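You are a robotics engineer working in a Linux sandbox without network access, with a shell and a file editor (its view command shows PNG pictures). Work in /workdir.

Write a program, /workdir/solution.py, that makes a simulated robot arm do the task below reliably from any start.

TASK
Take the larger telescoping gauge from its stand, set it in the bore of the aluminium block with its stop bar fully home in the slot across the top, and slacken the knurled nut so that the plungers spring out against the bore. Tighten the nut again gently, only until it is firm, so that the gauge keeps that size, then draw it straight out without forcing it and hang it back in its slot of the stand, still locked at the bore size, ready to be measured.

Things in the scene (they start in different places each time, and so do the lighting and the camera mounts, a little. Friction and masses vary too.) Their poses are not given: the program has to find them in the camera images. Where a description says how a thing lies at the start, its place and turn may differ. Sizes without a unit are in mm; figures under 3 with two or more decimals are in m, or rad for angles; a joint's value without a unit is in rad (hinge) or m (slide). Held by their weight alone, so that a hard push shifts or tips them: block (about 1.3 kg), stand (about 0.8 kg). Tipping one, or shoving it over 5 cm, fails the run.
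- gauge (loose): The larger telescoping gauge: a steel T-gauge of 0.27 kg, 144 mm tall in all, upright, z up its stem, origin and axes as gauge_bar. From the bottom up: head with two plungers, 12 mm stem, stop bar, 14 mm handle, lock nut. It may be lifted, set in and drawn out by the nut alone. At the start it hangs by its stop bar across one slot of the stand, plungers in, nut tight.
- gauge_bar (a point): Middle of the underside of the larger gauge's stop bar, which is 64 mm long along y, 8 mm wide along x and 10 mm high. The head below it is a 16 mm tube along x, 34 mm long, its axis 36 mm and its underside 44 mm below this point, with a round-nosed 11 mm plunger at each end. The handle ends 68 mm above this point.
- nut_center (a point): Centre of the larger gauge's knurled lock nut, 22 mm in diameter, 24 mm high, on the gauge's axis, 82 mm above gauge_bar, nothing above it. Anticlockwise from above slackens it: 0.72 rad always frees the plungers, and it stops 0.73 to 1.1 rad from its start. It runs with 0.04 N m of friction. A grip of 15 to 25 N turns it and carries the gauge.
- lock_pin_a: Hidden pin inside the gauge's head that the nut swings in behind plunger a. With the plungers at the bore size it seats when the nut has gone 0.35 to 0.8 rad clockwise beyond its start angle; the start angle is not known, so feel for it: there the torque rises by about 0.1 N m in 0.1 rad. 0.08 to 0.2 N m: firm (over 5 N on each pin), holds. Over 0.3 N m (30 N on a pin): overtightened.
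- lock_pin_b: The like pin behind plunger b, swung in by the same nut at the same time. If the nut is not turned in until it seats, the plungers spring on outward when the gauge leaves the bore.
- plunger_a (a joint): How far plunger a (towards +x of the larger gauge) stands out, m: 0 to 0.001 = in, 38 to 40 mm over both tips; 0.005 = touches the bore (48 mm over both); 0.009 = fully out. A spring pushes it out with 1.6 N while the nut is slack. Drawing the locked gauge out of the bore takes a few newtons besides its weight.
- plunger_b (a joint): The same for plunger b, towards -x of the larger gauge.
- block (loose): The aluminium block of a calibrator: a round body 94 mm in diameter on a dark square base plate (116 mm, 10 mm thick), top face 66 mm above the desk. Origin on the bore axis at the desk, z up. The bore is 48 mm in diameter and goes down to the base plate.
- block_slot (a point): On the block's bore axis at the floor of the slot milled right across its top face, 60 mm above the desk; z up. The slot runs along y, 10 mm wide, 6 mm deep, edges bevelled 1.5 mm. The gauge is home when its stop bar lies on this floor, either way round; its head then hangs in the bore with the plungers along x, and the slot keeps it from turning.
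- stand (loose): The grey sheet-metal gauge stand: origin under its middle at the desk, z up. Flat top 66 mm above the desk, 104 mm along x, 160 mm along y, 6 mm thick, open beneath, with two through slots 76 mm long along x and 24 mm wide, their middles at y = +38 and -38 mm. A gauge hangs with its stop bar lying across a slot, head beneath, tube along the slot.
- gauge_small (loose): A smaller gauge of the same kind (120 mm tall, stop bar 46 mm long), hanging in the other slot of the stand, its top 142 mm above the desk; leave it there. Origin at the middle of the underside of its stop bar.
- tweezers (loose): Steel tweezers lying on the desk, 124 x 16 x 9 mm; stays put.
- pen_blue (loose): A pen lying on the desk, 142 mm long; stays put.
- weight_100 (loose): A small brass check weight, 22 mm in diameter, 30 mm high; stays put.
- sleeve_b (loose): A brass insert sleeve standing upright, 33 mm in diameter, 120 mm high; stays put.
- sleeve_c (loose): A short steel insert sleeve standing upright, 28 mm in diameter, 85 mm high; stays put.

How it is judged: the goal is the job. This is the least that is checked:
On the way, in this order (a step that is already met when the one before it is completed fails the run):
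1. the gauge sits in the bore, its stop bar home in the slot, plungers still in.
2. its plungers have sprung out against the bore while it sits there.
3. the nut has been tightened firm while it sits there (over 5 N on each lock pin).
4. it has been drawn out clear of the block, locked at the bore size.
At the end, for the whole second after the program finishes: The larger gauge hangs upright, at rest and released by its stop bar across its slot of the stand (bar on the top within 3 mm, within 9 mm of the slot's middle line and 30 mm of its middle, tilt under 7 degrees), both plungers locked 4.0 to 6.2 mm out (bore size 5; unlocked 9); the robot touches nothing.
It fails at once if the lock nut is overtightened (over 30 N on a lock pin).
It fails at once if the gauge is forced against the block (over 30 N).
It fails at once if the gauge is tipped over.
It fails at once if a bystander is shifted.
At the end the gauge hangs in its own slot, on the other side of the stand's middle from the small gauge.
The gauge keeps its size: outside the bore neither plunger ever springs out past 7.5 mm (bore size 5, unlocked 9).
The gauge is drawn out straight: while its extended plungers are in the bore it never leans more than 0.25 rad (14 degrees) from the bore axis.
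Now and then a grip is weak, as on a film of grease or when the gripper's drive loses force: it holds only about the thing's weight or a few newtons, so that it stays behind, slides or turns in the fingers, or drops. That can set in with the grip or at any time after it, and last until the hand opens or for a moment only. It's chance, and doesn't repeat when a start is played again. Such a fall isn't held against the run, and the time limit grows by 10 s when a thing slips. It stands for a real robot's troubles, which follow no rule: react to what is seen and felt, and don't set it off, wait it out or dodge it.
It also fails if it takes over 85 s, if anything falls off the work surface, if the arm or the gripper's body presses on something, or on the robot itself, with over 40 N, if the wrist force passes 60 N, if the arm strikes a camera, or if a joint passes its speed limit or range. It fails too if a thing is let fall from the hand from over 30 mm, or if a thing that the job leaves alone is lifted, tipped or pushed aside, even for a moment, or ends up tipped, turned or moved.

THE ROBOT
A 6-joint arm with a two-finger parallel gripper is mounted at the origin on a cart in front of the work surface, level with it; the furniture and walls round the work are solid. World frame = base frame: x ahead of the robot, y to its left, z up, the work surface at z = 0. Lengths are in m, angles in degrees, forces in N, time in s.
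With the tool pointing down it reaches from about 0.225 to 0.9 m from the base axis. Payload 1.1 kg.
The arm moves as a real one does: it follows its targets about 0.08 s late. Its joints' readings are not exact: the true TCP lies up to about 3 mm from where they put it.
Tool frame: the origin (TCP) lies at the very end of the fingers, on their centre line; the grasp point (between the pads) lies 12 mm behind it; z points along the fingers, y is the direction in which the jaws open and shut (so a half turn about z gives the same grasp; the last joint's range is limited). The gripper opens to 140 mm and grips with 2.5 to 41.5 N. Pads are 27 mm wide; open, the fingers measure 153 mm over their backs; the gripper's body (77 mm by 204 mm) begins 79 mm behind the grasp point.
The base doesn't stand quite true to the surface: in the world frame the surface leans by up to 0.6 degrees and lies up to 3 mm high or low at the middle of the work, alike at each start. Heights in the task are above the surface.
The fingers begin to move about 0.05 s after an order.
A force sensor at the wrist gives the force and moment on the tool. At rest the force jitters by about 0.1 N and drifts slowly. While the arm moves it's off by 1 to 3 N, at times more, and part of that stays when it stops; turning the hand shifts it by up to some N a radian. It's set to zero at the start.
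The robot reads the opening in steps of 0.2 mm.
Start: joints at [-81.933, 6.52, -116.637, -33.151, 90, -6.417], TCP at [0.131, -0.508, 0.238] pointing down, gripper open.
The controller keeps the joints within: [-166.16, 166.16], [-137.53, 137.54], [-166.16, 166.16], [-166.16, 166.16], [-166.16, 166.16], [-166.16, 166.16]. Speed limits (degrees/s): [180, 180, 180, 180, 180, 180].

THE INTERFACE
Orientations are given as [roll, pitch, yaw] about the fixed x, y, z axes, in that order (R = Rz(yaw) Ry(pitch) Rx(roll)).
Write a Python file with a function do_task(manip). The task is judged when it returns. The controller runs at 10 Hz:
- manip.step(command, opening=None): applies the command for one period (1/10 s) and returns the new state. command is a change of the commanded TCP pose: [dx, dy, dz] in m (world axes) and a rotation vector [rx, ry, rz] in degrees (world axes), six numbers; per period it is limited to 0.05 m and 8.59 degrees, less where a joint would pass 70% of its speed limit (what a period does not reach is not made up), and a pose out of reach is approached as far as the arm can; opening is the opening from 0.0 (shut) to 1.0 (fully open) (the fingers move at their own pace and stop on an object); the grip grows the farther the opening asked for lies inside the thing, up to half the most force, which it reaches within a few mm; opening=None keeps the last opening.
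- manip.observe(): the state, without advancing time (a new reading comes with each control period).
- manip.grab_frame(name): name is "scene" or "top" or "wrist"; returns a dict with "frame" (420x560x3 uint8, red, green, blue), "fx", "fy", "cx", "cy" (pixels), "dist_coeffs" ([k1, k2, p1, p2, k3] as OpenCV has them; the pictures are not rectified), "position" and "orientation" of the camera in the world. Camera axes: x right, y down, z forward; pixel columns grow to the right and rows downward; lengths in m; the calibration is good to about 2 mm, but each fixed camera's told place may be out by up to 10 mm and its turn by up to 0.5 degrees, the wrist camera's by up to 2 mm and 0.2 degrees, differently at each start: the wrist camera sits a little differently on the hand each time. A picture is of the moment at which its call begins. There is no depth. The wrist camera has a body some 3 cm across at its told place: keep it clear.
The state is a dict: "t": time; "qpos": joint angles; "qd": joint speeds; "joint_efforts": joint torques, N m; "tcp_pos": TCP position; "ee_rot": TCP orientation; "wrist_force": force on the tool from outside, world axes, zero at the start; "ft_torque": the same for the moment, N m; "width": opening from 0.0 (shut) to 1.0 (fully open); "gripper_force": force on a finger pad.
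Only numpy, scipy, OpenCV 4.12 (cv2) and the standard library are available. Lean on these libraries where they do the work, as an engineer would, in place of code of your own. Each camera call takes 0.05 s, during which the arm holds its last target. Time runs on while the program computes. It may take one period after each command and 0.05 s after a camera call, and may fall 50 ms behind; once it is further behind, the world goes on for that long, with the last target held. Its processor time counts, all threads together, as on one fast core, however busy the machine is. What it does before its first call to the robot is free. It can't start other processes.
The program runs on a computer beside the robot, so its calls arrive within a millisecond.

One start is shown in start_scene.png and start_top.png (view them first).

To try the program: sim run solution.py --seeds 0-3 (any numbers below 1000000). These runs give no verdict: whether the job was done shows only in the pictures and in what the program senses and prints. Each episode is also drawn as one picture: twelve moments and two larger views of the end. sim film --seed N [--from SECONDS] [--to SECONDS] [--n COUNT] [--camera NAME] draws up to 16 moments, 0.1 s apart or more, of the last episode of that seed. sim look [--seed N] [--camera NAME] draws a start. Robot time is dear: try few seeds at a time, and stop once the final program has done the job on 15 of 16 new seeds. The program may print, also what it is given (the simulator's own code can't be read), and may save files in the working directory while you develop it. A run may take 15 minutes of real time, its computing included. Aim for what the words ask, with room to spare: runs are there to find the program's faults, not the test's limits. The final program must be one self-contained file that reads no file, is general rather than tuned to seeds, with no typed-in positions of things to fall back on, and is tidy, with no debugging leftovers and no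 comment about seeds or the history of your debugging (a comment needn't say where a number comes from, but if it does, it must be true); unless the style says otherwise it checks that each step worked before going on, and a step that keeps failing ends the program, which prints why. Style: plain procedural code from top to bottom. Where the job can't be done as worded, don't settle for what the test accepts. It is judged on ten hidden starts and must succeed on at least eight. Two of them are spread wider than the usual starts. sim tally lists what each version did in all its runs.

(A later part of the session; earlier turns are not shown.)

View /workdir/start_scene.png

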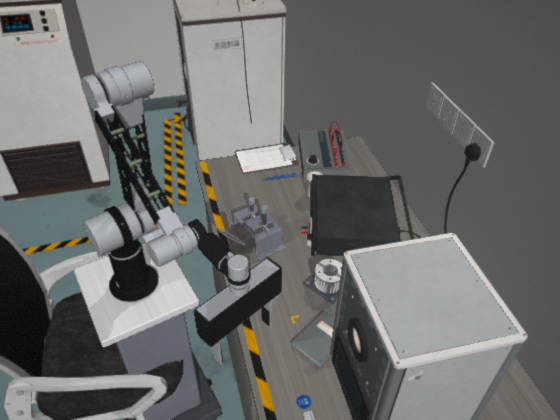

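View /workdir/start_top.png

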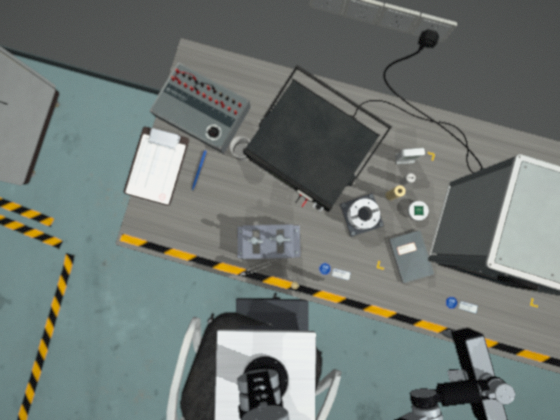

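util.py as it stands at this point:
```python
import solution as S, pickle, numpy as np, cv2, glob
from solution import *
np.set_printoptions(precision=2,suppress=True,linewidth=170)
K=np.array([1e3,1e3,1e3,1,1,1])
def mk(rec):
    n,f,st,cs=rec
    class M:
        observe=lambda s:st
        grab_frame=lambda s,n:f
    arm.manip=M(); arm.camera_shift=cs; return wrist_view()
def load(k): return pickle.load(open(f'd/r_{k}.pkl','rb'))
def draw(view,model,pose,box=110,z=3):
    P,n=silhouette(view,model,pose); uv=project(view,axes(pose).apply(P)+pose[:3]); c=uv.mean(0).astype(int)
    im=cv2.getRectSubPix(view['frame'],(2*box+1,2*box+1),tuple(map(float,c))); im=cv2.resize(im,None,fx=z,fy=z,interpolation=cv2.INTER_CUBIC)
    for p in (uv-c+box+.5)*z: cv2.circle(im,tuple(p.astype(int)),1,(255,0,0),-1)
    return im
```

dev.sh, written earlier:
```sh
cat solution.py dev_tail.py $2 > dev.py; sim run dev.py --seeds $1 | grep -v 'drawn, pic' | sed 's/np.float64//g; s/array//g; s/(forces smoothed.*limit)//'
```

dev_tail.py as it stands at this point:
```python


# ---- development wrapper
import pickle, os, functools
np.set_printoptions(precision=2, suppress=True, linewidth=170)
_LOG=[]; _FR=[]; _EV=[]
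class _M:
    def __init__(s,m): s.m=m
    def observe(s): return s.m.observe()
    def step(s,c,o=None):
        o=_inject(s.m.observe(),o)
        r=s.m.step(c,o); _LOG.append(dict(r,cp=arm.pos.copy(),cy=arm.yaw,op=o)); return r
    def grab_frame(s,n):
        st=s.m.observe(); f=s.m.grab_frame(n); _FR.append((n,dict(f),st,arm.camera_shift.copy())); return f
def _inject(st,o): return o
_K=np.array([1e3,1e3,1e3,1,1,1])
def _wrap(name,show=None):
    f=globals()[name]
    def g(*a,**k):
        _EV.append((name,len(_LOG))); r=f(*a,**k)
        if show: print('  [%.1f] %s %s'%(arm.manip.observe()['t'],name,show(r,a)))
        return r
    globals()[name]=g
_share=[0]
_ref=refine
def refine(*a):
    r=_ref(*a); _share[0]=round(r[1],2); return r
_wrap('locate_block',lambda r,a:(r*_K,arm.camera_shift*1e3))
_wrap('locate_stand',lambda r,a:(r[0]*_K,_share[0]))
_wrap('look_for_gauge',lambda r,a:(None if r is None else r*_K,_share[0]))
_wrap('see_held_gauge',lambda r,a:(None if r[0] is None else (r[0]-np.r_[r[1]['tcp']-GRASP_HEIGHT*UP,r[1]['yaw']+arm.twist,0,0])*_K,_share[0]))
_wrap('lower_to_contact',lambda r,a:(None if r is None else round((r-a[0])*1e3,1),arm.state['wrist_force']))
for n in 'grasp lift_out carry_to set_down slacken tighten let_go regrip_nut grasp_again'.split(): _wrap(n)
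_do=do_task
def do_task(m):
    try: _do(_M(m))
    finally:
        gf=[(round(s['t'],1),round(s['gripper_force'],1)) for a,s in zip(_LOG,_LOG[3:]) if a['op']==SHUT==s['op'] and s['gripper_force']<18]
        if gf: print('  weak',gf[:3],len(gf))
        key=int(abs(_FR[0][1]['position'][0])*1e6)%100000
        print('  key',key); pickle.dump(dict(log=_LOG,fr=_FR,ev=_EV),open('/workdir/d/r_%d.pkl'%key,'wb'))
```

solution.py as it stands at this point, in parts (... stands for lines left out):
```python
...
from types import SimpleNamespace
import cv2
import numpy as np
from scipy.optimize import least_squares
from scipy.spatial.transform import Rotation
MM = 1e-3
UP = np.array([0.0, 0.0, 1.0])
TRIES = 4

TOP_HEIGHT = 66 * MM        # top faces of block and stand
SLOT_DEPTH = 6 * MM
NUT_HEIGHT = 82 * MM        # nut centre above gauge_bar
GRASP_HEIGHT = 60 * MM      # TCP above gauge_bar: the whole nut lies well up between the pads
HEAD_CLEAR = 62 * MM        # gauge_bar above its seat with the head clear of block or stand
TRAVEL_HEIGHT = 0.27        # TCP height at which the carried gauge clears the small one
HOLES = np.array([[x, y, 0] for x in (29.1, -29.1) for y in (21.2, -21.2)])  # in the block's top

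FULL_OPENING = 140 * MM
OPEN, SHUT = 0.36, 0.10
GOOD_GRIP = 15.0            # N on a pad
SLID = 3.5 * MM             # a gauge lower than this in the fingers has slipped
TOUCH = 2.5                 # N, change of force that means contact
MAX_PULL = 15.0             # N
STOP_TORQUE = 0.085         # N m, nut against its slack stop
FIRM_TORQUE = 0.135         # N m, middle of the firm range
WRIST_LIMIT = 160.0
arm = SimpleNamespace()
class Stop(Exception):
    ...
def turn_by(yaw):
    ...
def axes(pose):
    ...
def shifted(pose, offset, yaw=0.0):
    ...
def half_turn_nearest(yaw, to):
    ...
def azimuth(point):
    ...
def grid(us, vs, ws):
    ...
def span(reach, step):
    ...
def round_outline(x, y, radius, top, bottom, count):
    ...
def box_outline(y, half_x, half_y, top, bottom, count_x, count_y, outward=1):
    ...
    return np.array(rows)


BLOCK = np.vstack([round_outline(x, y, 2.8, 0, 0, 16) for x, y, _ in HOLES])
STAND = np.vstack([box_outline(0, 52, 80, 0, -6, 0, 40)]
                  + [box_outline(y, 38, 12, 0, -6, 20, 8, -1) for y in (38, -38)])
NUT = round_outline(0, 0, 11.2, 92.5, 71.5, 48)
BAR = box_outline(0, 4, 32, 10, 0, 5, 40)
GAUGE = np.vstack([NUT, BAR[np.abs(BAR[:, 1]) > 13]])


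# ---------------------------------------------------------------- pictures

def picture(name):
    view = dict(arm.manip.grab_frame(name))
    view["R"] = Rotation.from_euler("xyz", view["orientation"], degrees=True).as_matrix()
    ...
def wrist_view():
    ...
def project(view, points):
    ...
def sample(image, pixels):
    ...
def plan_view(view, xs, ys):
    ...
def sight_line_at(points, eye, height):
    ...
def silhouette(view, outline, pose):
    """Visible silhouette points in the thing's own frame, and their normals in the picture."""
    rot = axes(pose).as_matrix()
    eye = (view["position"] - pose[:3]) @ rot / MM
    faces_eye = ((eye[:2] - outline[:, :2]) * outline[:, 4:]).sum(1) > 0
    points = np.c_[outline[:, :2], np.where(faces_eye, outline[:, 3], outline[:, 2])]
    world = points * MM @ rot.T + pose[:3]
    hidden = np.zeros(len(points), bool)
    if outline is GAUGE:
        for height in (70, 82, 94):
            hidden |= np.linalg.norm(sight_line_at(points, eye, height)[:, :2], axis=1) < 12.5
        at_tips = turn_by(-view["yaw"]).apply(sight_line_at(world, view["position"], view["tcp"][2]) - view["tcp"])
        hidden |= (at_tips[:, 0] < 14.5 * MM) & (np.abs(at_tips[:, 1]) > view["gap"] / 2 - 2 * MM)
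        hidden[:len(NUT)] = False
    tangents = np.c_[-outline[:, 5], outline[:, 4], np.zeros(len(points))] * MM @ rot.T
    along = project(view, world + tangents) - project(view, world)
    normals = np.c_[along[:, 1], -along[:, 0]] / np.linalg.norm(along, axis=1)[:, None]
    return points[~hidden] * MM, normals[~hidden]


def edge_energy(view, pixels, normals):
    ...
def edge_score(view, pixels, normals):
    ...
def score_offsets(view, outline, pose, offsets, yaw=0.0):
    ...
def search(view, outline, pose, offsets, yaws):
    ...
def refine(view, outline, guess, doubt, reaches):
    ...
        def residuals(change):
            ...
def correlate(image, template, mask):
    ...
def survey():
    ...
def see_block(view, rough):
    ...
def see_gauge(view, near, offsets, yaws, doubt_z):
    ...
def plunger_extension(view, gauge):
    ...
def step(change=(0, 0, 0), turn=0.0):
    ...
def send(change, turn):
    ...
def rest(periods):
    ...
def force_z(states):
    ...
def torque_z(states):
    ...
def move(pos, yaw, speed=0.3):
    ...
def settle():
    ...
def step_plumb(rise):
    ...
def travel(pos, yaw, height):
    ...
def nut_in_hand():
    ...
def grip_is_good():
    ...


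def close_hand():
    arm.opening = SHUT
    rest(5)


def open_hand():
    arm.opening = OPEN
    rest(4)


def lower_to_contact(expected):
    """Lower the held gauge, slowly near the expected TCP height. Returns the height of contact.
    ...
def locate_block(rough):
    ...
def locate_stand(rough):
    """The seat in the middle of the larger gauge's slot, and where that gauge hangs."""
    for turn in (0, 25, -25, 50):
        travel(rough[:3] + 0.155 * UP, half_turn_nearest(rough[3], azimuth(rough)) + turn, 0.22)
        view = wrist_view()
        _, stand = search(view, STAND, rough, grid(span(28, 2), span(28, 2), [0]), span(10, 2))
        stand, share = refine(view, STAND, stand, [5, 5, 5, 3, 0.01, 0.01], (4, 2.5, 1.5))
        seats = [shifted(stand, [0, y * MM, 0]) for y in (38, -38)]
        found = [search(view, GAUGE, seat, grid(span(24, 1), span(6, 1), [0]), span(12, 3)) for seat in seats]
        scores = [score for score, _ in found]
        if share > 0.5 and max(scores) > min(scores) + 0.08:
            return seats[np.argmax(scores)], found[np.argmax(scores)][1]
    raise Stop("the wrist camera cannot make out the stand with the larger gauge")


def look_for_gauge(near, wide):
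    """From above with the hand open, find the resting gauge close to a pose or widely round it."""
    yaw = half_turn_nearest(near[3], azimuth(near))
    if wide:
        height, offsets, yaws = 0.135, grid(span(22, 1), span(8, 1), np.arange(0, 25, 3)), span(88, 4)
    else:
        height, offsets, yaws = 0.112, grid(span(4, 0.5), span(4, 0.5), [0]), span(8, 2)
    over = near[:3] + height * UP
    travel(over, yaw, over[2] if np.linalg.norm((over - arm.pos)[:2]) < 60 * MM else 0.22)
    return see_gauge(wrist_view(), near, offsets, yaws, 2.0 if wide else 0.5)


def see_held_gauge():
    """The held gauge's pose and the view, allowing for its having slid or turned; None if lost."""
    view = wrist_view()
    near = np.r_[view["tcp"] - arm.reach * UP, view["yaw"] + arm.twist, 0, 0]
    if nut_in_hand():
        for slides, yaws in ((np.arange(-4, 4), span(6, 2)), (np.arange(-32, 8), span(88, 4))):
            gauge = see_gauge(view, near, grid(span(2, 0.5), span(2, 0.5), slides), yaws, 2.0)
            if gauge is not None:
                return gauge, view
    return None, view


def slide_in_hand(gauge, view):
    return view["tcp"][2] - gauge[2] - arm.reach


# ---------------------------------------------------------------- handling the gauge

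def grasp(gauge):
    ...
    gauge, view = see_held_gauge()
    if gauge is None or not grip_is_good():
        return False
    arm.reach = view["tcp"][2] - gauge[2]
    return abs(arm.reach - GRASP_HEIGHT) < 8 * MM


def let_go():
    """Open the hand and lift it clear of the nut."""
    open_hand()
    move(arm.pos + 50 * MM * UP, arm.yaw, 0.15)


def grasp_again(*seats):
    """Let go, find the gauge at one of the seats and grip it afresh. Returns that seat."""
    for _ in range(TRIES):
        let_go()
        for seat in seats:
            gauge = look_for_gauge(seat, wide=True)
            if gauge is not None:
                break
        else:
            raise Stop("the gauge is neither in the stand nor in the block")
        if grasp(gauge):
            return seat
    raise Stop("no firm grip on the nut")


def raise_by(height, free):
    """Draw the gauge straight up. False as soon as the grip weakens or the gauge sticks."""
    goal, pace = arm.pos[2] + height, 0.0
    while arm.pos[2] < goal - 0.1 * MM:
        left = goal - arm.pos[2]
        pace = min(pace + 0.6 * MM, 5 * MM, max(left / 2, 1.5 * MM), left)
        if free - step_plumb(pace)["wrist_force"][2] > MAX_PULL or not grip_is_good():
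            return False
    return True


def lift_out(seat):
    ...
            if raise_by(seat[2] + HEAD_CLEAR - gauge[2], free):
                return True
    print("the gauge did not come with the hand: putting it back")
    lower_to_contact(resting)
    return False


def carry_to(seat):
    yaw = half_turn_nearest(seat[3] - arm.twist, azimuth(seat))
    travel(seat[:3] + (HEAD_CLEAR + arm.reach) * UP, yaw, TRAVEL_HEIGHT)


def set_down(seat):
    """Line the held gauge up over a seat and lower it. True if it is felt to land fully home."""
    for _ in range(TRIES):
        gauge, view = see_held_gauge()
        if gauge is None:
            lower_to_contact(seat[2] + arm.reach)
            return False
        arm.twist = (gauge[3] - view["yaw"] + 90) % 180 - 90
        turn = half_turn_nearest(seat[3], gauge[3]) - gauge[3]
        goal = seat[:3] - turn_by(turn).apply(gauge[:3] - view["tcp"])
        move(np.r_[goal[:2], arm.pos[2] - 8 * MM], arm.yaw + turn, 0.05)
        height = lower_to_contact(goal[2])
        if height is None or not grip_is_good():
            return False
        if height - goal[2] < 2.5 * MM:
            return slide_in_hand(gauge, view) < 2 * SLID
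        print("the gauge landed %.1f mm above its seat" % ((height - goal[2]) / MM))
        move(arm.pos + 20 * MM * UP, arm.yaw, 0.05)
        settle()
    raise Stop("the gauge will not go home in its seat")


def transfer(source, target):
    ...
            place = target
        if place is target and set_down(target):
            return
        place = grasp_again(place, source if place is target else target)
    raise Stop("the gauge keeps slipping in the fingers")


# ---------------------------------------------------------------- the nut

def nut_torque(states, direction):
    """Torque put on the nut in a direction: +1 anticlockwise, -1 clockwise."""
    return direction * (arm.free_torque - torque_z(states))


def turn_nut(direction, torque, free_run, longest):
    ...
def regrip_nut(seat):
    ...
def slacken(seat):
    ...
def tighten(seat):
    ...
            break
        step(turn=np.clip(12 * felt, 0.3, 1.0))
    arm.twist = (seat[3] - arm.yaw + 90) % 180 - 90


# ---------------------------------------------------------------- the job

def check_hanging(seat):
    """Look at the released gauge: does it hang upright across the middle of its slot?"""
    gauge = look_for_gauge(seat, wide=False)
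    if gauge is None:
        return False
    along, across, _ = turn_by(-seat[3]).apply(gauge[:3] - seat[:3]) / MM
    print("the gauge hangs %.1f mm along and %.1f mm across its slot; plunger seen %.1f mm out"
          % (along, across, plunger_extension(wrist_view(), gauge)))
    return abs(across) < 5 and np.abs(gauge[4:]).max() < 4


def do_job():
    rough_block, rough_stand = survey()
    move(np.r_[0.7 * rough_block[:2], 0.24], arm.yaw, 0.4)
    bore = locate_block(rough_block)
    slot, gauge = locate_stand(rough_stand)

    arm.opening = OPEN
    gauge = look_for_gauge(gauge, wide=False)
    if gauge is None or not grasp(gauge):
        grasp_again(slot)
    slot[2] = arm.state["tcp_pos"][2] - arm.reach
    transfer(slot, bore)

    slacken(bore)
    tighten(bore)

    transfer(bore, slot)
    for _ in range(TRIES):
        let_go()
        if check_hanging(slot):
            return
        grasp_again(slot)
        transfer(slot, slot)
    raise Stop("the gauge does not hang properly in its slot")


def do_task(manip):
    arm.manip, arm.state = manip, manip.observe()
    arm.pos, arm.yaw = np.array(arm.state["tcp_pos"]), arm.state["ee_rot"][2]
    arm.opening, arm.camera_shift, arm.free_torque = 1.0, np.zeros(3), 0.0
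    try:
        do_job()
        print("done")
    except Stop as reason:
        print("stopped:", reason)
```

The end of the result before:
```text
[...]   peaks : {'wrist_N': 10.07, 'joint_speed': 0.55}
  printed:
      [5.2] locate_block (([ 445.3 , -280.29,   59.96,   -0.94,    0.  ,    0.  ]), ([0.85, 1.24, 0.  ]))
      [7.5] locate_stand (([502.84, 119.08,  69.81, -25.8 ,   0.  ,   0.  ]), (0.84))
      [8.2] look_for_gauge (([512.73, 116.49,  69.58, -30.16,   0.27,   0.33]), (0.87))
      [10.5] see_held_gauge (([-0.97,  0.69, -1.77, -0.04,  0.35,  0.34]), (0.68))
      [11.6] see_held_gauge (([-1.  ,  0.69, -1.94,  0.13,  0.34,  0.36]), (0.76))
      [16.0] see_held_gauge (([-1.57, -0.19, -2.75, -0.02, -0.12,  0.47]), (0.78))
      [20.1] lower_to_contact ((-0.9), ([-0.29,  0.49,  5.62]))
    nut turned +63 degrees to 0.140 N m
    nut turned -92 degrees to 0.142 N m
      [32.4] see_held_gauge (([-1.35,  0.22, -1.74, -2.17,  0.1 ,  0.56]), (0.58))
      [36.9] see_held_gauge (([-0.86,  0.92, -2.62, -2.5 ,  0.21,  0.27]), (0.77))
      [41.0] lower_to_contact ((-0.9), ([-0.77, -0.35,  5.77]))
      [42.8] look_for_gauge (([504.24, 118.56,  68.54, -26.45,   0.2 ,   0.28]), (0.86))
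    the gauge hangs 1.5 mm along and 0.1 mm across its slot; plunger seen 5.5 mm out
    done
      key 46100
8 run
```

```bash
cd /workdir; cat > t5.py <<'E'
from util import *
d=load(21200); o=[];c=[]
for i in (3,4,5,6,7):
    v=mk(d['fr'][i]); im=v['frame'][130:330,180:380]; o.append(cv2.resize(im,None,fx=1.8,fy=1.8,interpolation=cv2.INTER_CUBIC))
    e=v['edges']; g=np.sqrt(e[...,0]+e[...,2])[130:330,180:380]; c.append(cv2.resize(np.dstack([np.clip(g*2500,0,255).astype(np.uint8)]*3),None,fx=1.8,fy=1.8))
v=mk(d['fr'][4]); g=np.array([425.88,68.6,69.51,-19.82,.33,.1])/K
for y in range(-2,11): print(y,search(v,GAUGE,g,grid(span(2,.5),span(2,.5),[0]),[y]))
cv2.imwrite('m.png',np.vstack([np.hstack(o),np.hstack(c),np.hstack([draw(v,GAUGE,g,74,6)[:600],draw(v,GAUGE,g+[0,0,0,6,0,0],74,6)[:600],np.zeros((600,12,3),np.uint8)])])[...,::-1])
E
python3 t5.py
```

View /workdir/m.png

```text
-2 (np.float64(0.4519557396734908), array([  0.43,   0.07,   0.07, -21.82,   0.33,   0.1 ]))
-1 (np.float64(0.4844963980655328), array([  0.43,   0.07,   0.07, -20.82,   0.33,   0.1 ]))
0 (np.float64(0.5003277908274509), array([  0.43,   0.07,   0.07, -19.82,   0.33,   0.1 ]))
1 (np.float64(0.4980934785301905), array([  0.43,   0.07,   0.07, -18.82,   0.33,   0.1 ]))
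2 (np.float64(0.5067009896645969), array([  0.42,   0.07,   0.07, -17.82,   0.33,   0.1 ]))
3 (np.float64(0.5110131750603618), array([  0.42,   0.07,   0.07, -16.82,   0.33,   0.1 ]))
4 (np.float64(0.48211045389470497), array([  0.42,   0.07,   0.07, -15.82,   0.33,   0.1 ]))
5 (np.float64(0.44982316291152674), array([  0.42,   0.07,   0.07, -14.82,   0.33,   0.1 ]))
6 (np.float64(0.420065497584515), array([  0.43,   0.07,   0.07, -13.82,   0.33,   0.1 ]))
7 (np.float64(0.39844361759356656), array([  0.43,   0.07,   0.07, -12.82,   0.33,   0.1 ]))
8 (np.float64(0.365394804876071), array([  0.43,   0.07,   0.07, -11.82,   0.33,   0.1 ]))
9 (np.float64(0.34471322575124097), array([  0.43,   0.07,   0.07, -10.82,   0.33,   0.1 ]))
10 (np.float64(0.3299672255575492), array([ 0.43,  0.07,  0.07, -9.82,  0.33,  0.1 ]))
```

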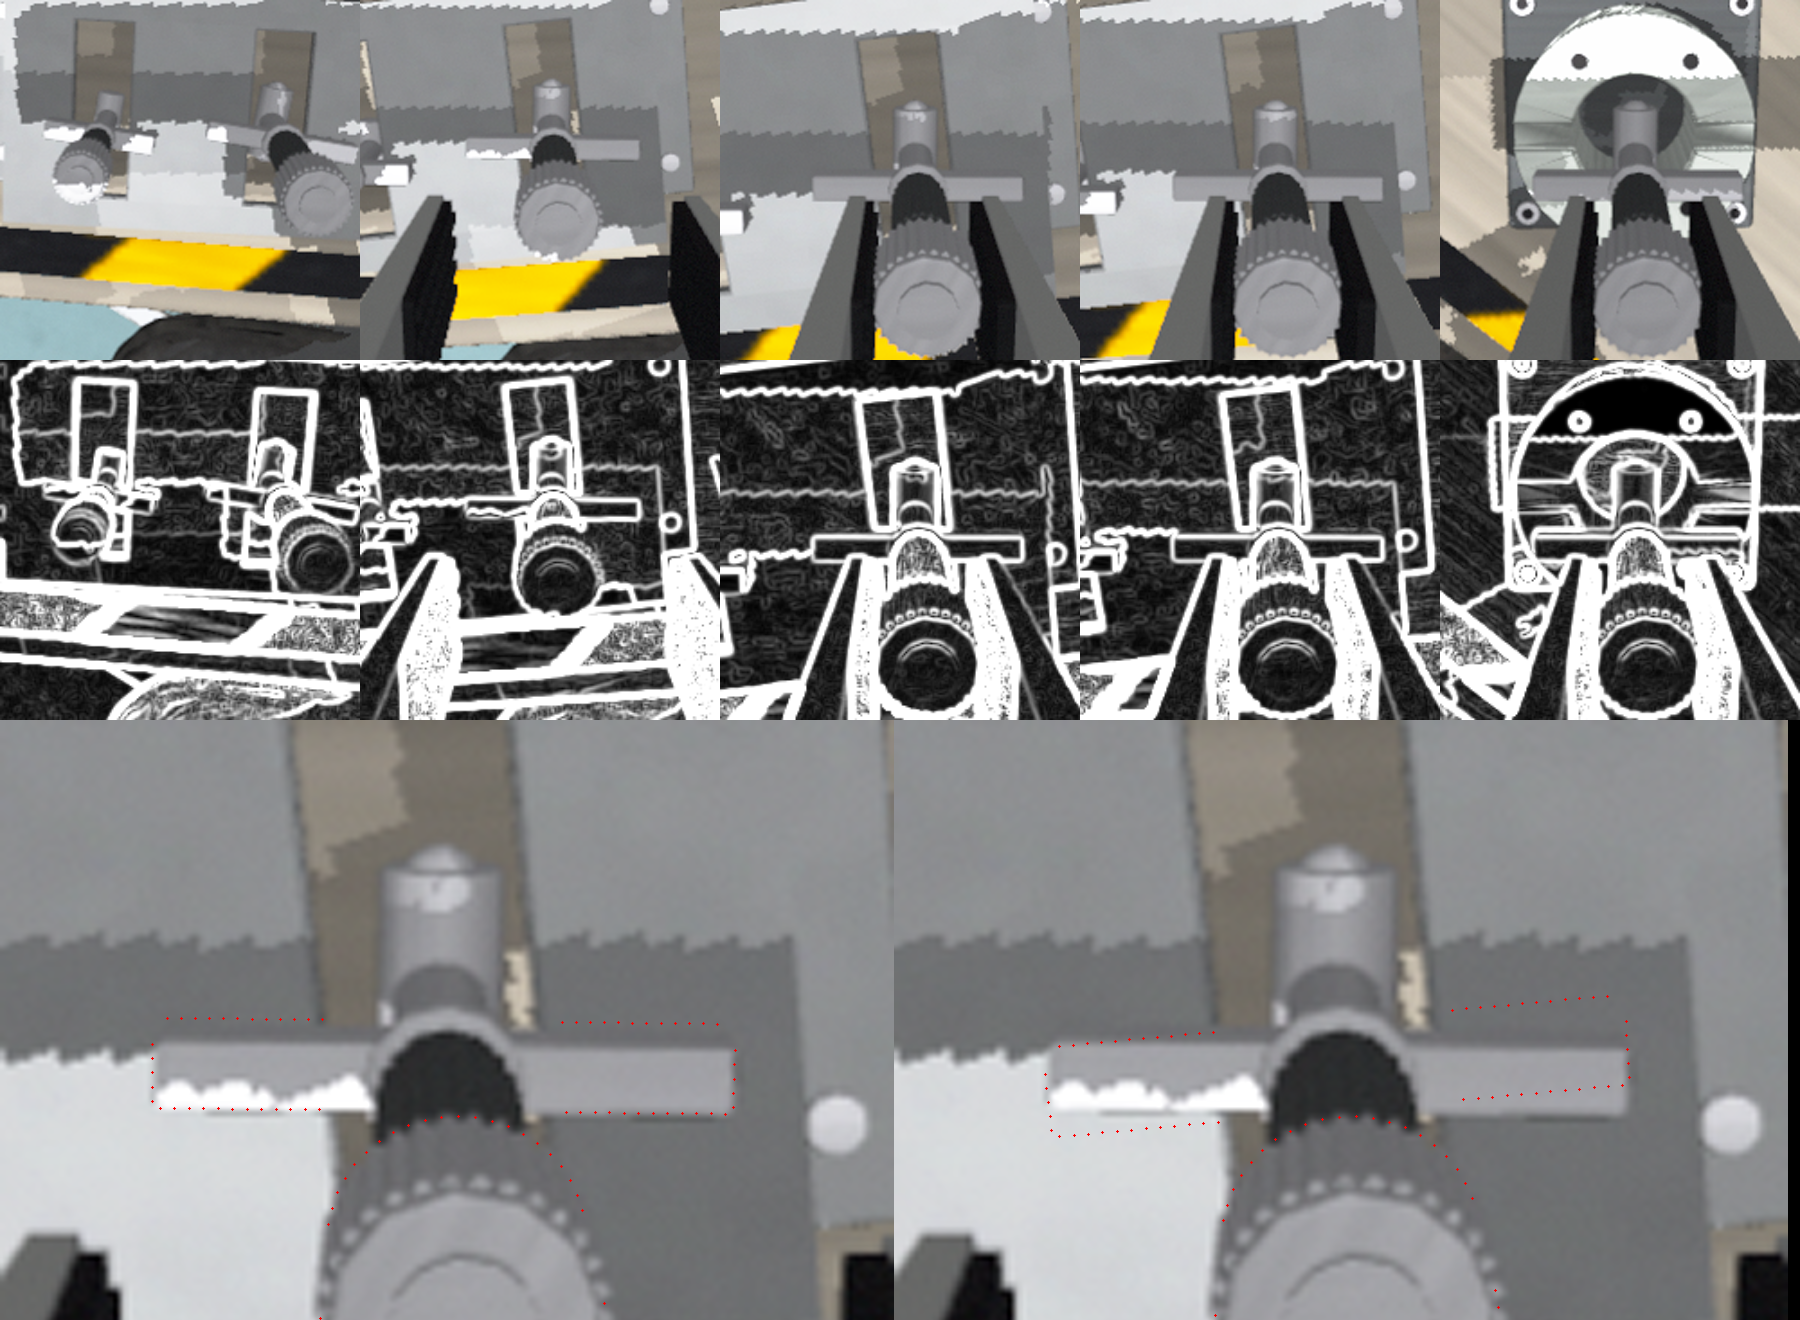

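```bash
cd /workdir; python3 - <<'E'
s=open('solution.py').read()
def rep(a,b):
    global s
    assert s.count(a)==1,a
    s=s.replace(a,b)
rep('''BAR = box_outline(0, 4, 32, 10, 0, 5, 40)
GAUGE = np.vstack([NUT, BAR[np.abs(BAR[:, 1]) > 13]])
''','''BAR = np.vstack([box_outline(0, 4, 32, 10, 0, 5, 24),      # silhouette
                 box_outline(0, 4, 32, 10, 10, 0, 26)])    # rim of its top face
HEAD = np.array([[x, 8 * side, -36, -36, 0, side] for side in (1, -1) for x in np.r_[-16:-7:1.5, 16:7:-1.5]])
GAUGE = np.vstack([NUT, BAR[np.abs(BAR[:, 1]) > 13], HEAD])
''')
rep('''        for height in (70, 82, 94):
            hidden |= np.linalg.norm(sight_line_at(points, eye, height)[:, :2], axis=1) < 12.5
''','''        for height, radius in ((12, 10), (30, 8), (50, 8), (70, 12.5), (82, 12.5), (94, 12.5)):
            hidden |= np.linalg.norm(sight_line_at(points, eye, height)[:, :2], axis=1) < radius
''')
rep('''    for _ in range(TRIES):
        gauge, view = see_held_gauge()
        if gauge is None:
            lower''','''    for nudge in (0, 0, 3.5, -3.5):
        gauge, view = see_held_gauge()
        if gauge is None:
            lower''')
rep("turn = half_turn_nearest(seat[3], gauge[3]) - gauge[3]","turn = half_turn_nearest(seat[3], gauge[3]) - gauge[3] + nudge")
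open('solution.py','w').write(s)
E
cat > t6.py <<'E'
from util import *
import sys,time
cv2.setNumThreads(0)
sh=[0]; _r=S.refine
def rf(*a):
    r=_r(*a); sh[0]=r[1]; return r
S.refine=rf
for p in sorted(glob.glob('d/r_*.pkl')):
    d=pickle.load(open(p,'rb')); print(p); V=[mk(r) for r in d['fr'][1:]]
    b=see_block(V[1],V[1]['tcp'])
    t=time.time(); r=see_gauge(V[1],b-[0,0,.006,0,0,0],grid(span(22,1),span(8,1),np.arange(0,25,3)),span(88,4),2.); print('  empty bore',round(sh[0],2),round(time.time()-t,2))
    v=V[2]; r=np.r_[v['tcp'][:2],.066,v['yaw'],0,0]
    _,s=search(v,STAND,r,grid(span(28,2),span(28,2),[0]),span(10,2)); s,_=refine(v,STAND,s,[5,5,5,3,.01,.01],(4,2.5,1.5))
    seats=[shifted(s,[0,y*MM,0]) for y in (38,-38)]
    f=[search(v,GAUGE,q,grid(span(24,1),span(6,1),[0]),span(12,3)) for q in seats]; k=np.argmax([a[0] for a in f])
    out='  scores %.2f %.2f'%(f[k][0],f[1-k][0])
    g=see_gauge(V[3],f[k][1],grid(span(4,.5),span(4,.5),[0]),span(8,2),.5); out+=' near %.2f dyaw %.1f'%(sh[0],g[3]-f[k][1][3])
    g2=see_gauge(V[3],seats[k],grid(span(22,1),span(8,1),np.arange(0,25,3)),span(88,4),2.); print(out,'wide',round(sh[0],2),(g2-g)*K)
    o=[]
    for v in V[4:]:
        if v['gap']>.03: continue
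        near=np.r_[v['tcp']-.062*UP,v['yaw'],0,0]
        g=see_gauge(v,near,grid(span(2,.5),span(2,.5),np.arange(-32,8)),span(88,4),2.)
        o.append('%.2f z%.1f y%.1f'%(sh[0],*((g-near)*K)[2:4]) if g is not None else 'None %.2f'%sh[0])
    print('  ',' | '.join(o))
E
OMP_NUM_THREADS=1 OPENBLAS_NUM_THREADS=1 python3 t6.py
```

```text
d/r_21122.pkl
  empty bore 0.3 0.24
  scores 0.73 0.26 near 0.87 dyaw 0.3 wide 0.87 [-0.16  0.08 -0.77 -0.01 -0.02 -0.06]
   0.74 z-0.6 y0.2 | 0.79 z-0.2 y0.2 | 0.75 z-0.2 y0.1 | 0.67 z-1.7 y34.0 | 0.64 z-0.9 y33.8
d/r_21200.pkl
  empty bore 0.24 0.12
  scores 0.57 0.30 near 0.69 dyaw -0.7 wide 0.72 [-0.19  0.04 -0.82  0.02 -0.03 -0.04]
   0.60 z-1.3 y-0.3 | 0.75 z-1.6 y-0.3 | 0.79 z-1.2 y-0.3 | 0.72 z-0.8 y35.0 | 0.64 z-1.6 y34.7
d/r_22422.pkl
  empty bore 0.22 0.2
  scores 0.69 0.30 near 0.93 dyaw -1.0 wide 0.91 [-0.35  0.14 -1.72  0.03 -0.1  -0.13]
   0.82 z-1.5 y0.0 | 0.76 z-1.4 y-0.1 | 0.74 z-1.6 y33.9 | 0.78 z0.5 y-0.1 | 0.80 z1.0 y-0.3
d/r_22556.pkl
  empty bore 0.26 0.21
  scores 0.70 0.31 near 0.83 dyaw 1.3 wide 0.85 [-0.12 -0.02 -0.61  0.05 -0.02 -0.07]
   0.80 z-1.5 y-0.1 | 0.78 z-1.4 y-0.0 | 0.72 z-1.4 y-0.1 | 0.60 z-2.3 y38.2 | 0.69 z-0.9 y37.6
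d/r_24910.pkl
  empty bore 0.28 0.22
  scores 0.73 0.27 near 0.91 dyaw 0.5 wide 0.89 [-0.26  0.14 -1.3  -0.03 -0.05 -0.09]
   0.76 z-0.6 y0.0 | 0.81 z-0.5 y0.1 | 0.85 z-0.3 y-0.0 | 0.64 z-1.3 y42.4 | 0.70 z-1.9 y42.3
d/r_28439.pkl
  empty bore 0.21 0.15
  scores 0.77 0.31 near 0.89 dyaw -0.9 wide 0.88 [-0.31  0.06 -1.36 -0.05  0.02 -0.1 ]
   0.81 z-0.7 y0.1 | 0.79 z-1.1 y0.1 | 0.75 z-0.7 y0.0 | 0.60 z-2.4 y41.9 | 0.74 z-2.1 y41.7
d/r_33525.pkl
  empty bore 0.22 0.15
  scores 0.72 0.31 near 0.89 dyaw -1.6 wide 0.9 [-0.22  0.09 -1.    0.01 -0.04 -0.07]
   0.77 z-0.8 y-0.0 | 0.74 z-0.9 y0.1 | 0.61 z-1.3 y37.7 | 0.66 z-1.0 y37.8
d/r_35344.pkl
  empty bore 0.24 0.14
  scores 0.60 0.24 near 0.72 dyaw -0.1 wide 0.75 [-0.28  0.   -1.16 -0.05 -0.01 -0.06]
   0.81 z-0.2 y-0.6 | 0.80 z-0.0 y-0.7 | 0.81 z0.0 y-0.6 | 0.51 z-1.9 y37.4 | 0.63 z-1.0 y38.7
d/r_44011.pkl
  empty bore 0.29 0.18
  scores 0.66 0.27 near 0.92 dyaw -0.7 wide 0.91 [-0.14  0.   -0.65  0.01 -0.02 -0.06]
   0.78 z-0.3 y-0.0 | 0.83 z-0.2 y-0.0 | 0.80 z-0.6 y-0.2 | 0.68 z-0.7 y39.7 | 0.79 z-0.3 y40.0
d/r_46100.pkl
  empty bore 0.23 0.12
  scores 0.66 0.26 near 0.83 dyaw -1.3 wide 0.84 [-0.17  0.09 -0.78 -0.02 -0.03 -0.05]
   0.76 z0.2 y0.0 | 0.83 z-0.4 y0.2 | 0.78 z-0.3 y0.0 | 0.65 z-0.8 y24.3 | 0.74 z-0.2 y25.0
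d/r_46703.pkl
  empty bore 0.29 0.19
  scores 0.73 0.30 near 0.89 dyaw -0.0 wide 0.88 [-0.31  0.11 -1.37  0.04 -0.03 -0.08]
   0.78 z-0.6 y0.2 | 0.72 z-1.1 y0.2 | 0.68 z-2.1 y42.6 | 0.73 z0.0 y-0.2 | 0.77 z0.2 y-0.4 | 0.79 z1.0 y-0.3 | 0.82 z1.3 y-0.4
d/r_48301.pkl
  empty bore 0.19 0.13
  scores 0.64 0.21 near 0.73 dyaw 0.2 wide 0.74 [-0.15  0.08 -0.71 -0.01 -0.01 -0.05]
   0.81 z-0.6 y-0.0 | 0.78 z-0.8 y-0.3 | 0.74 z-1.0 y36.8 | 0.76 z-0.6 y36.8
```

```bash
cd /workdir; python3 - <<'E'
s=open('solution.py').read()
def rep(a,b):
    global s
    assert s.count(a)==1,a
    s=s.replace(a,b)
def between(a,b,new):
    global s
    i=s.index(a); j=s.index(b,i); s=s[:i]+new+s[j:]
rep("TRAVEL_HEIGHT = 0.27        # TCP height at which the carried gauge clears the small one",
    "HAND_HEIGHT = 0.22          # TCP height at which the empty hand clears both gauges\nCARRY_HEIGHT = 0.29         # the same for the carried gauge, even if it has slid")
rep("yaw, TRAVEL_HEIGHT)","yaw, CARRY_HEIGHT)")
rep("+ turn, 0.22)","+ turn, HAND_HEIGHT)")
rep("else 0.22)","else HAND_HEIGHT)")
between("def see_held_gauge","def slide_in_hand",'''def see_held_gauge():
    """The held gauge's pose (None if lost), allowing for its having slid or turned, and the view."""
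    view = wrist_view()
    if not nut_in_hand():
        return None, view
    near = np.r_[view["tcp"] - arm.reach * UP, view["yaw"] + arm.twist, 0, 0]
    offsets = grid(span(2, 0.5), span(2, 0.5), np.arange(-32, 8))
    return see_gauge(view, near, offsets, span(88, 4), 2.0), view


''')
between("def let_go","def grasp_again","")
rep("        let_go()\n        for seat","        open_hand()\n        for seat")
between("def raise_by","def carry_to",'''def raise_by(height):
    """Draw the gauge straight up. False as soon as it sticks or leaves the fingers."""
    goal, pace = arm.pos[2] + height, 0.0
    while arm.pos[2] < goal - 0.1 * MM:
        left = goal - arm.pos[2]
        pace = min(pace + 0.7 * MM, 5 * MM, max(left / 2, 1.5 * MM), left)
        if step_plumb(pace)["wrist_force"][2] < -MAX_PULL or not nut_in_hand():
            return False
    return True


def lift_out(seat):
    """Lift the gauge clear of its seat, checking the hold while its head is still guided."""
    slide = 0.0
    if raise_by(24 * MM):
        step()
        gauge, view = see_held_gauge()
        if gauge is not None:
            slide = slide_in_hand(gauge, view)
            if slide < SLID and grip_is_good() and raise_by(seat[2] + HEAD_CLEAR - gauge[2]):
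                return True
    print("the gauge did not come with the hand: putting it back")
    lower_to_contact(seat[2] + arm.reach + slide)
    return False


''')
rep("arm.pos[2] - 8 * MM], arm.yaw + turn, 0.05)","arm.pos[2]], arm.yaw + turn, 0.05)")
between("        if height is None or not grip_is_good():","# ---------------------------------------------------------------- the nut",'''        if height is None or not grip_is_good() or slide_in_hand(gauge, view) > 2 * SLID:
            print("the gauge slipped on the way to its seat")
            return False
        if height - goal[2] < 2.5 * MM:
            return True
        print("the gauge landed %.1f mm above its seat" % ((height - goal[2]) / MM))
        raise_by(12 * MM)
        step()
    raise Stop("the gauge will not go home in its seat")


def transfer(source, target):
    """Take the gripped gauge from one seat to the other. True if it is home and still well held."""
    for _ in range(TRIES):
        if lift_out(source):
            carry_to(target)
            return set_down(target)
        grasp_again(source)
    raise Stop("the gauge cannot be lifted out")


def seat_again(source, target):
    """After a slip: grip the gauge at whichever seat it is and set it down in the target."""
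    if grasp_again(target, source) is source:
        return transfer(source, target)
    raise_by(12 * MM)
    step()
    return set_down(target)


''')
between("def check_hanging","def do_task",'''def take_from_stand(slot, rough_gauge):
    arm.opening = OPEN
    gauge = look_for_gauge(rough_gauge, wide=False)
    if gauge is None or not grasp(gauge):
        grasp_again(slot)
    slot[2] = arm.state["tcp_pos"][2] - arm.reach


def set_in_bore(slot, bore):
    if not transfer(slot, bore) and not any(seat_again(slot, bore) for _ in range(TRIES)):
        raise Stop("the gauge keeps slipping on the way into the bore")


def hang_back(bore, slot):
    """Draw the gauge out, hang it up and let go. Returns its pose as seen from above."""
    transfer(bore, slot)
    for _ in range(TRIES):
        open_hand()
        gauge = look_for_gauge(slot, wide=False)
        if gauge is not None and np.abs(gauge[4:]).max() < 4:
            return gauge
        seat_again(bore, slot)
    raise Stop("the gauge does not hang properly in its slot")


def check_size(gauge):
    extension = plunger_extension(wrist_view(), gauge)
    if not 3.5 < extension < 7:
        raise Stop("the plunger is seen %.1f mm out, not at the bore size" % extension)
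    print("done: the gauge hangs in its slot, plunger seen %.1f mm out" % extension)


''')
rep('''        do_job()
        print("done")
''','''        rough_block, rough_stand = survey()
        move(np.r_[0.7 * rough_block[:2], arm.pos[2]], arm.yaw, 0.4)
        bore = locate_block(rough_block)
        slot, rough_gauge = locate_stand(rough_stand)
        take_from_stand(slot, rough_gauge)
        set_in_bore(slot, bore)
        slacken(bore)
        tighten(bore)
        check_size(hang_back(bore, slot))
''')
open('solution.py','w').write(s)
t=open('dev_tail.py').read()
t=t.replace(" let_go","").replace("r=s.m.step(c,o);","r=_fake(s.m.step(c,o));").replace("def _inject(st,o): return o","def _inject(st,o): return o\ndef _fake(r): return r")
t=t.replace("(None if r is None else r*_K,_share[0]))","(None if r is None else r*_K,_share[0],'rel',None if r is None else (r-a[0])*_K))")
open('dev_tail.py','w').write(t)
E
cat > inj.py <<'E'

# faults: (event name, occurrence, steps after it, gap in mm, steps it lasts or None = until the hand opens)
_W=dict(on=None,left=0)
def _inject(st,o):
    for f in list(FAULTS):
        idx=[i for n,i in _EV if n==f[0]]
        if len(idx)>f[1] and len(_LOG)>=idx[f[1]]+f[2]:
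            FAULTS.remove(f); _W.update(on=f,left=f[4] or 10**6); print('  >>> inject',f,round(st['t'],1))
    if _W['on'] and (o!=SHUT or _W['left']<=0): _W['on']=None; _W['tail']=2 if o==SHUT else 0
    if _W['on']:
        _W['left']-=1; _W['tail']=2
        gone=st['gripper_force']<.01 and st['tcp_pos'][2]>.175
        if gone: _W['on']=None; _W['tail']=0; return o
        return _W['on'][3]/140
    return o
def _fake(r):
    if _W.get('tail',0)>0:
        _W['tail']-=1; return dict(r,gripper_force=20.7,width=min(r['width'],21.4/140),true_force=r['gripper_force'])
    return r
E
(cat inj.py; echo "FAULTS=[('lift_out',0,0,23,None),('slacken',0,5,23,None)]") > i1.py
(cat inj.py; echo "FAULTS=[('tighten',0,25,23,None),('lift_out',1,5,23,None)]") > i2.py
(cat inj.py; echo "FAULTS=[('set_down',0,16,23,None),('set_down',2,18,23,None)]") > i3.py
sh dev.sh 14 i1.py; sh dev.sh 27 i2.py; sh dev.sh 22 i3.py
```

```text
seed 14: ran (59.14 s, 0.29 s of it while the program computed)
  peaks : {'wrist_N': 6.4, 'joint_speed': 0.52}
  printed:
      [5.3] locate_block (([ 406.62, -161.01,   60.2 ,   30.02,    0.  ,    0.  ]), ([1.8 , 0.28, 0.  ]))
      [7.3] locate_stand (([576.5 , 116.72,  68.51,  -1.22,   0.  ,   0.  ]), (0.77))
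      [8.1] look_for_gauge (([576.18, 116.74,  68.46,  -8.86,   0.34,   0.04]), (0.72), 'rel', ([ 0.68, -0.01, -0.05,  1.36,  0.34,  0.04]))
      [10.3] see_held_gauge (([-0.74,  0.3 , -1.93, -0.14,  0.31,  0.16]), (0.74))
      >>> inject ('lift_out', 0, 0, 23, None) 10.3
      [11.5] see_held_gauge (([ -0.38,   0.23, -25.49,  -0.13,   0.43,   0.05]), (0.75))
    the gauge did not come with the hand: putting it back
      [12.7] lower_to_contact (None, ([0.02, 0.07, 0.4 ]))
      [14.3] look_for_gauge (([576.14, 116.7 ,  68.22,  -9.01,   0.4 ,   0.  ]), (0.7), 'rel', ([-0.36, -0.02,  0.85, -7.79,  0.4 ,  0.  ]))
      [16.9] see_held_gauge (([-0.54,  0.28, -1.44,  0.04,  0.33,  0.2 ]), (0.73))
      [18.1] see_held_gauge (([-0.57,  0.21, -1.13,  0.03,  0.5 ,  0.34]), (0.79))
      [22.3] see_held_gauge (([-0.88, -0.35, -1.97, -0.04,  0.14,  0.61]), (0.75))
      [26.6] lower_to_contact ((-0.6), ([-0.59,  0.65,  5.6 ]))
      >>> inject ('slacken', 0, 5, 23, None) 27.1
    the nut turned in the fingers: gripping it again
    nut turned +35 degrees to 0.126 N m
    nut turned -96 degrees to 0.136 N m
      [46.9] see_held_gauge (([-0.84,  0.23, -0.44, -4.03,  0.45,  0.36]), (0.66))
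      [51.1] see_held_gauge (([ 0.11,  0.7 , -1.37, -5.69,  0.34, -0.49]), (0.72))
      [55.5] lower_to_contact ((-1.0), ([-1.15,  0.08,  5.05]))
      [57.8] look_for_gauge (([578.08, 115.93,  67.56,  -1.24,   0.55,  -0.15]), (0.74), 'rel', ([ 1.59, -0.8 ,  0.18, -0.02,  0.54, -0.15]))
    done: the gauge hangs in its slot, plunger seen 4.8 mm out
      key 21545
1 run
seed 27: ran (62.4 s, 0.35 s of it while the program computed)
  peaks : {'wrist_N': 9.81, 'joint_speed': 0.42}
  printed:
      [5.3] locate_block (([ 572.52, -353.32,   57.57,    2.35,    0.  ,    0.  ]), ([0.7 , 1.58, 0.  ]))
      [8.2] locate_stand (([439.08, 197.22,  68.8 , -18.96,   0.  ,   0.  ]), (0.76))
      [9.0] look_for_gauge (([435.3 , 200.28,  68.36, -26.05,   0.05,   0.25]), (0.81), 'rel', ([ 0.63,  0.48, -0.44,  1.92,  0.05,  0.25]))
      [11.3] see_held_gauge (([-1.02,  0.65, -2.7 , -0.07,  0.09,  0.19]), (0.82))
      [12.5] see_held_gauge (([-0.84,  0.58, -3.01, -0.51, -0.01, -0.04]), (0.77))
      [17.7] see_held_gauge (([-1.28,  0.09, -2.17, -0.07, -0.04,  0.45]), (0.82))
      [22.1] lower_to_contact ((-0.6), ([-0.68,  0.1 ,  4.77]))
    nut turned +61 degrees to 0.158 N m
      >>> inject ('tighten', 0, 25, 23, None) 29.2
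    the nut turned in the fingers: gripping it again
    nut turned -27 degrees to 0.146 N m
      >>> inject ('lift_out', 1, 5, 23, None) 42.7
      [43.3] see_held_gauge (([ -1.02,   1.49, -23.8 ,   1.73,   0.48,   0.21]), (0.72))
    the gauge did not come with the hand: putting it back
      [44.5] lower_to_contact (None, ([-0.25,  0.89,  0.12]))
      [46.4] look_for_gauge (([ 573.25, -352.42,   57.64,    3.92,    0.17,    0.03]), (0.7), 'rel', ([0.73, 0.9 , 0.07, 1.57, 0.17, 0.03]))
      [49.0] see_held_gauge (([-0.53,  0.7 , -1.61, -0.27,  0.45,  0.17]), (0.75))
      [50.1] see_held_gauge (([-0.68,  0.38, -1.47, -0.08,  0.1 ,  0.33]), (0.84))
      [55.3] see_held_gauge (([-0.48,  0.74, -2.05, -0.3 ,  0.3 ,  0.09]), (0.79))
      [59.5] lower_to_contact ((-0.1), ([-0.83, -0.68,  4.66]))
      [61.0] look_for_gauge (([439.72, 196.86,  66.36, -18.95,   0.1 ,   0.04]), (0.85), 'rel', ([ 0.63, -0.36, -0.12,  0.02,  0.1 ,  0.04]))
    done: the gauge hangs in its slot, plunger seen 4.8 mm out
      key 36028
1 run
seed 22: ran (54.76 s, 0.36 s of it while the program computed)
  peaks : {'wrist_N': 9.7, 'joint_speed': 0.42}
  printed:
      [5.2] locate_block (([ 354.46, -331.59,   57.99,   19.38,    0.  ,    0.  ]), ([1.46, 0.37, 0.  ]))
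      [7.9] locate_stand (([482.45, 141.03,  68.43,   3.07,   0.  ,   0.  ]), (0.8))
      [8.6] look_for_gauge (([472.03, 140.55,  68.31,  -4.87,   0.31,   0.28]), (0.91), 'rel', ([-0.44,  0.05, -0.12,  1.06,  0.31,  0.28]))
      [10.9] see_held_gauge (([-1.02,  0.38, -2.36,  0.06,  0.2 ,  0.24]), (0.82))
      [12.0] see_held_gauge (([-0.94,  0.36, -1.97,  0.13,  0.2 ,  0.22]), (0.74))
      [16.9] see_held_gauge (([-1.18, -0.1 , -2.27,  0.07,  0.06,  0.4 ]), (0.74))
      >>> inject ('set_down', 0, 16, 23, None) 18.5
      [19.7] lower_to_contact ((9.3), ([ 0.42, -0.71,  0.84]))
    the gauge landed 9.3 mm above its seat
      [20.5] see_held_gauge (([ -1.71,   0.84, -24.64,  -0.1 ,   0.64,   0.02]), (0.68))
      [21.9] lower_to_contact (None, ([ 0.31, -0.23,  0.29]))
    the gauge slipped on the way to its seat
      [23.6] look_for_gauge (([ 355.18, -332.18,   57.05,   19.26,    0.56,   -0.03]), (0.78), 'rel', ([ 0.72, -0.59, -0.94, -0.12,  0.56, -0.03]))
      [26.2] see_held_gauge (([-0.24,  0.69, -0.53, -0.07,  0.52,  0.08]), (0.77))
      [27.1] see_held_gauge (([-0.26,  0.53, -0.6 , -0.14,  0.4 ,  0.09]), (0.79))
      [29.7] lower_to_contact ((-0.7), ([-0.59,  1.1 ,  5.84]))
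    nut turned +64 degrees to 0.108 N m
    nut turned -93 degrees to 0.138 N m
      [42.1] see_held_gauge (([-0.59,  0.54, -0.39, -2.81,  0.46,  0.36]), (0.67))
      [47.1] see_held_gauge (([-0.05,  0.58, -0.46, -2.81,  0.41, -0.03]), (0.73))
      >>> inject ('set_down', 2, 18, 23, None) 48.9
      [51.8] lower_to_contact (None, ([0.44, 0.1 , 0.41]))
    the gauge slipped on the way to its seat
      [53.4] look_for_gauge (([482.3 , 141.11,  66.79,  -0.07,   0.3 ,   0.34]), (0.91), 'rel', ([-0.15,  0.08,  0.01, -3.14,  0.3 ,  0.34]))
    done: the gauge hangs in its slot, plunger seen 5.2 mm out
      key 45733
1 run
```

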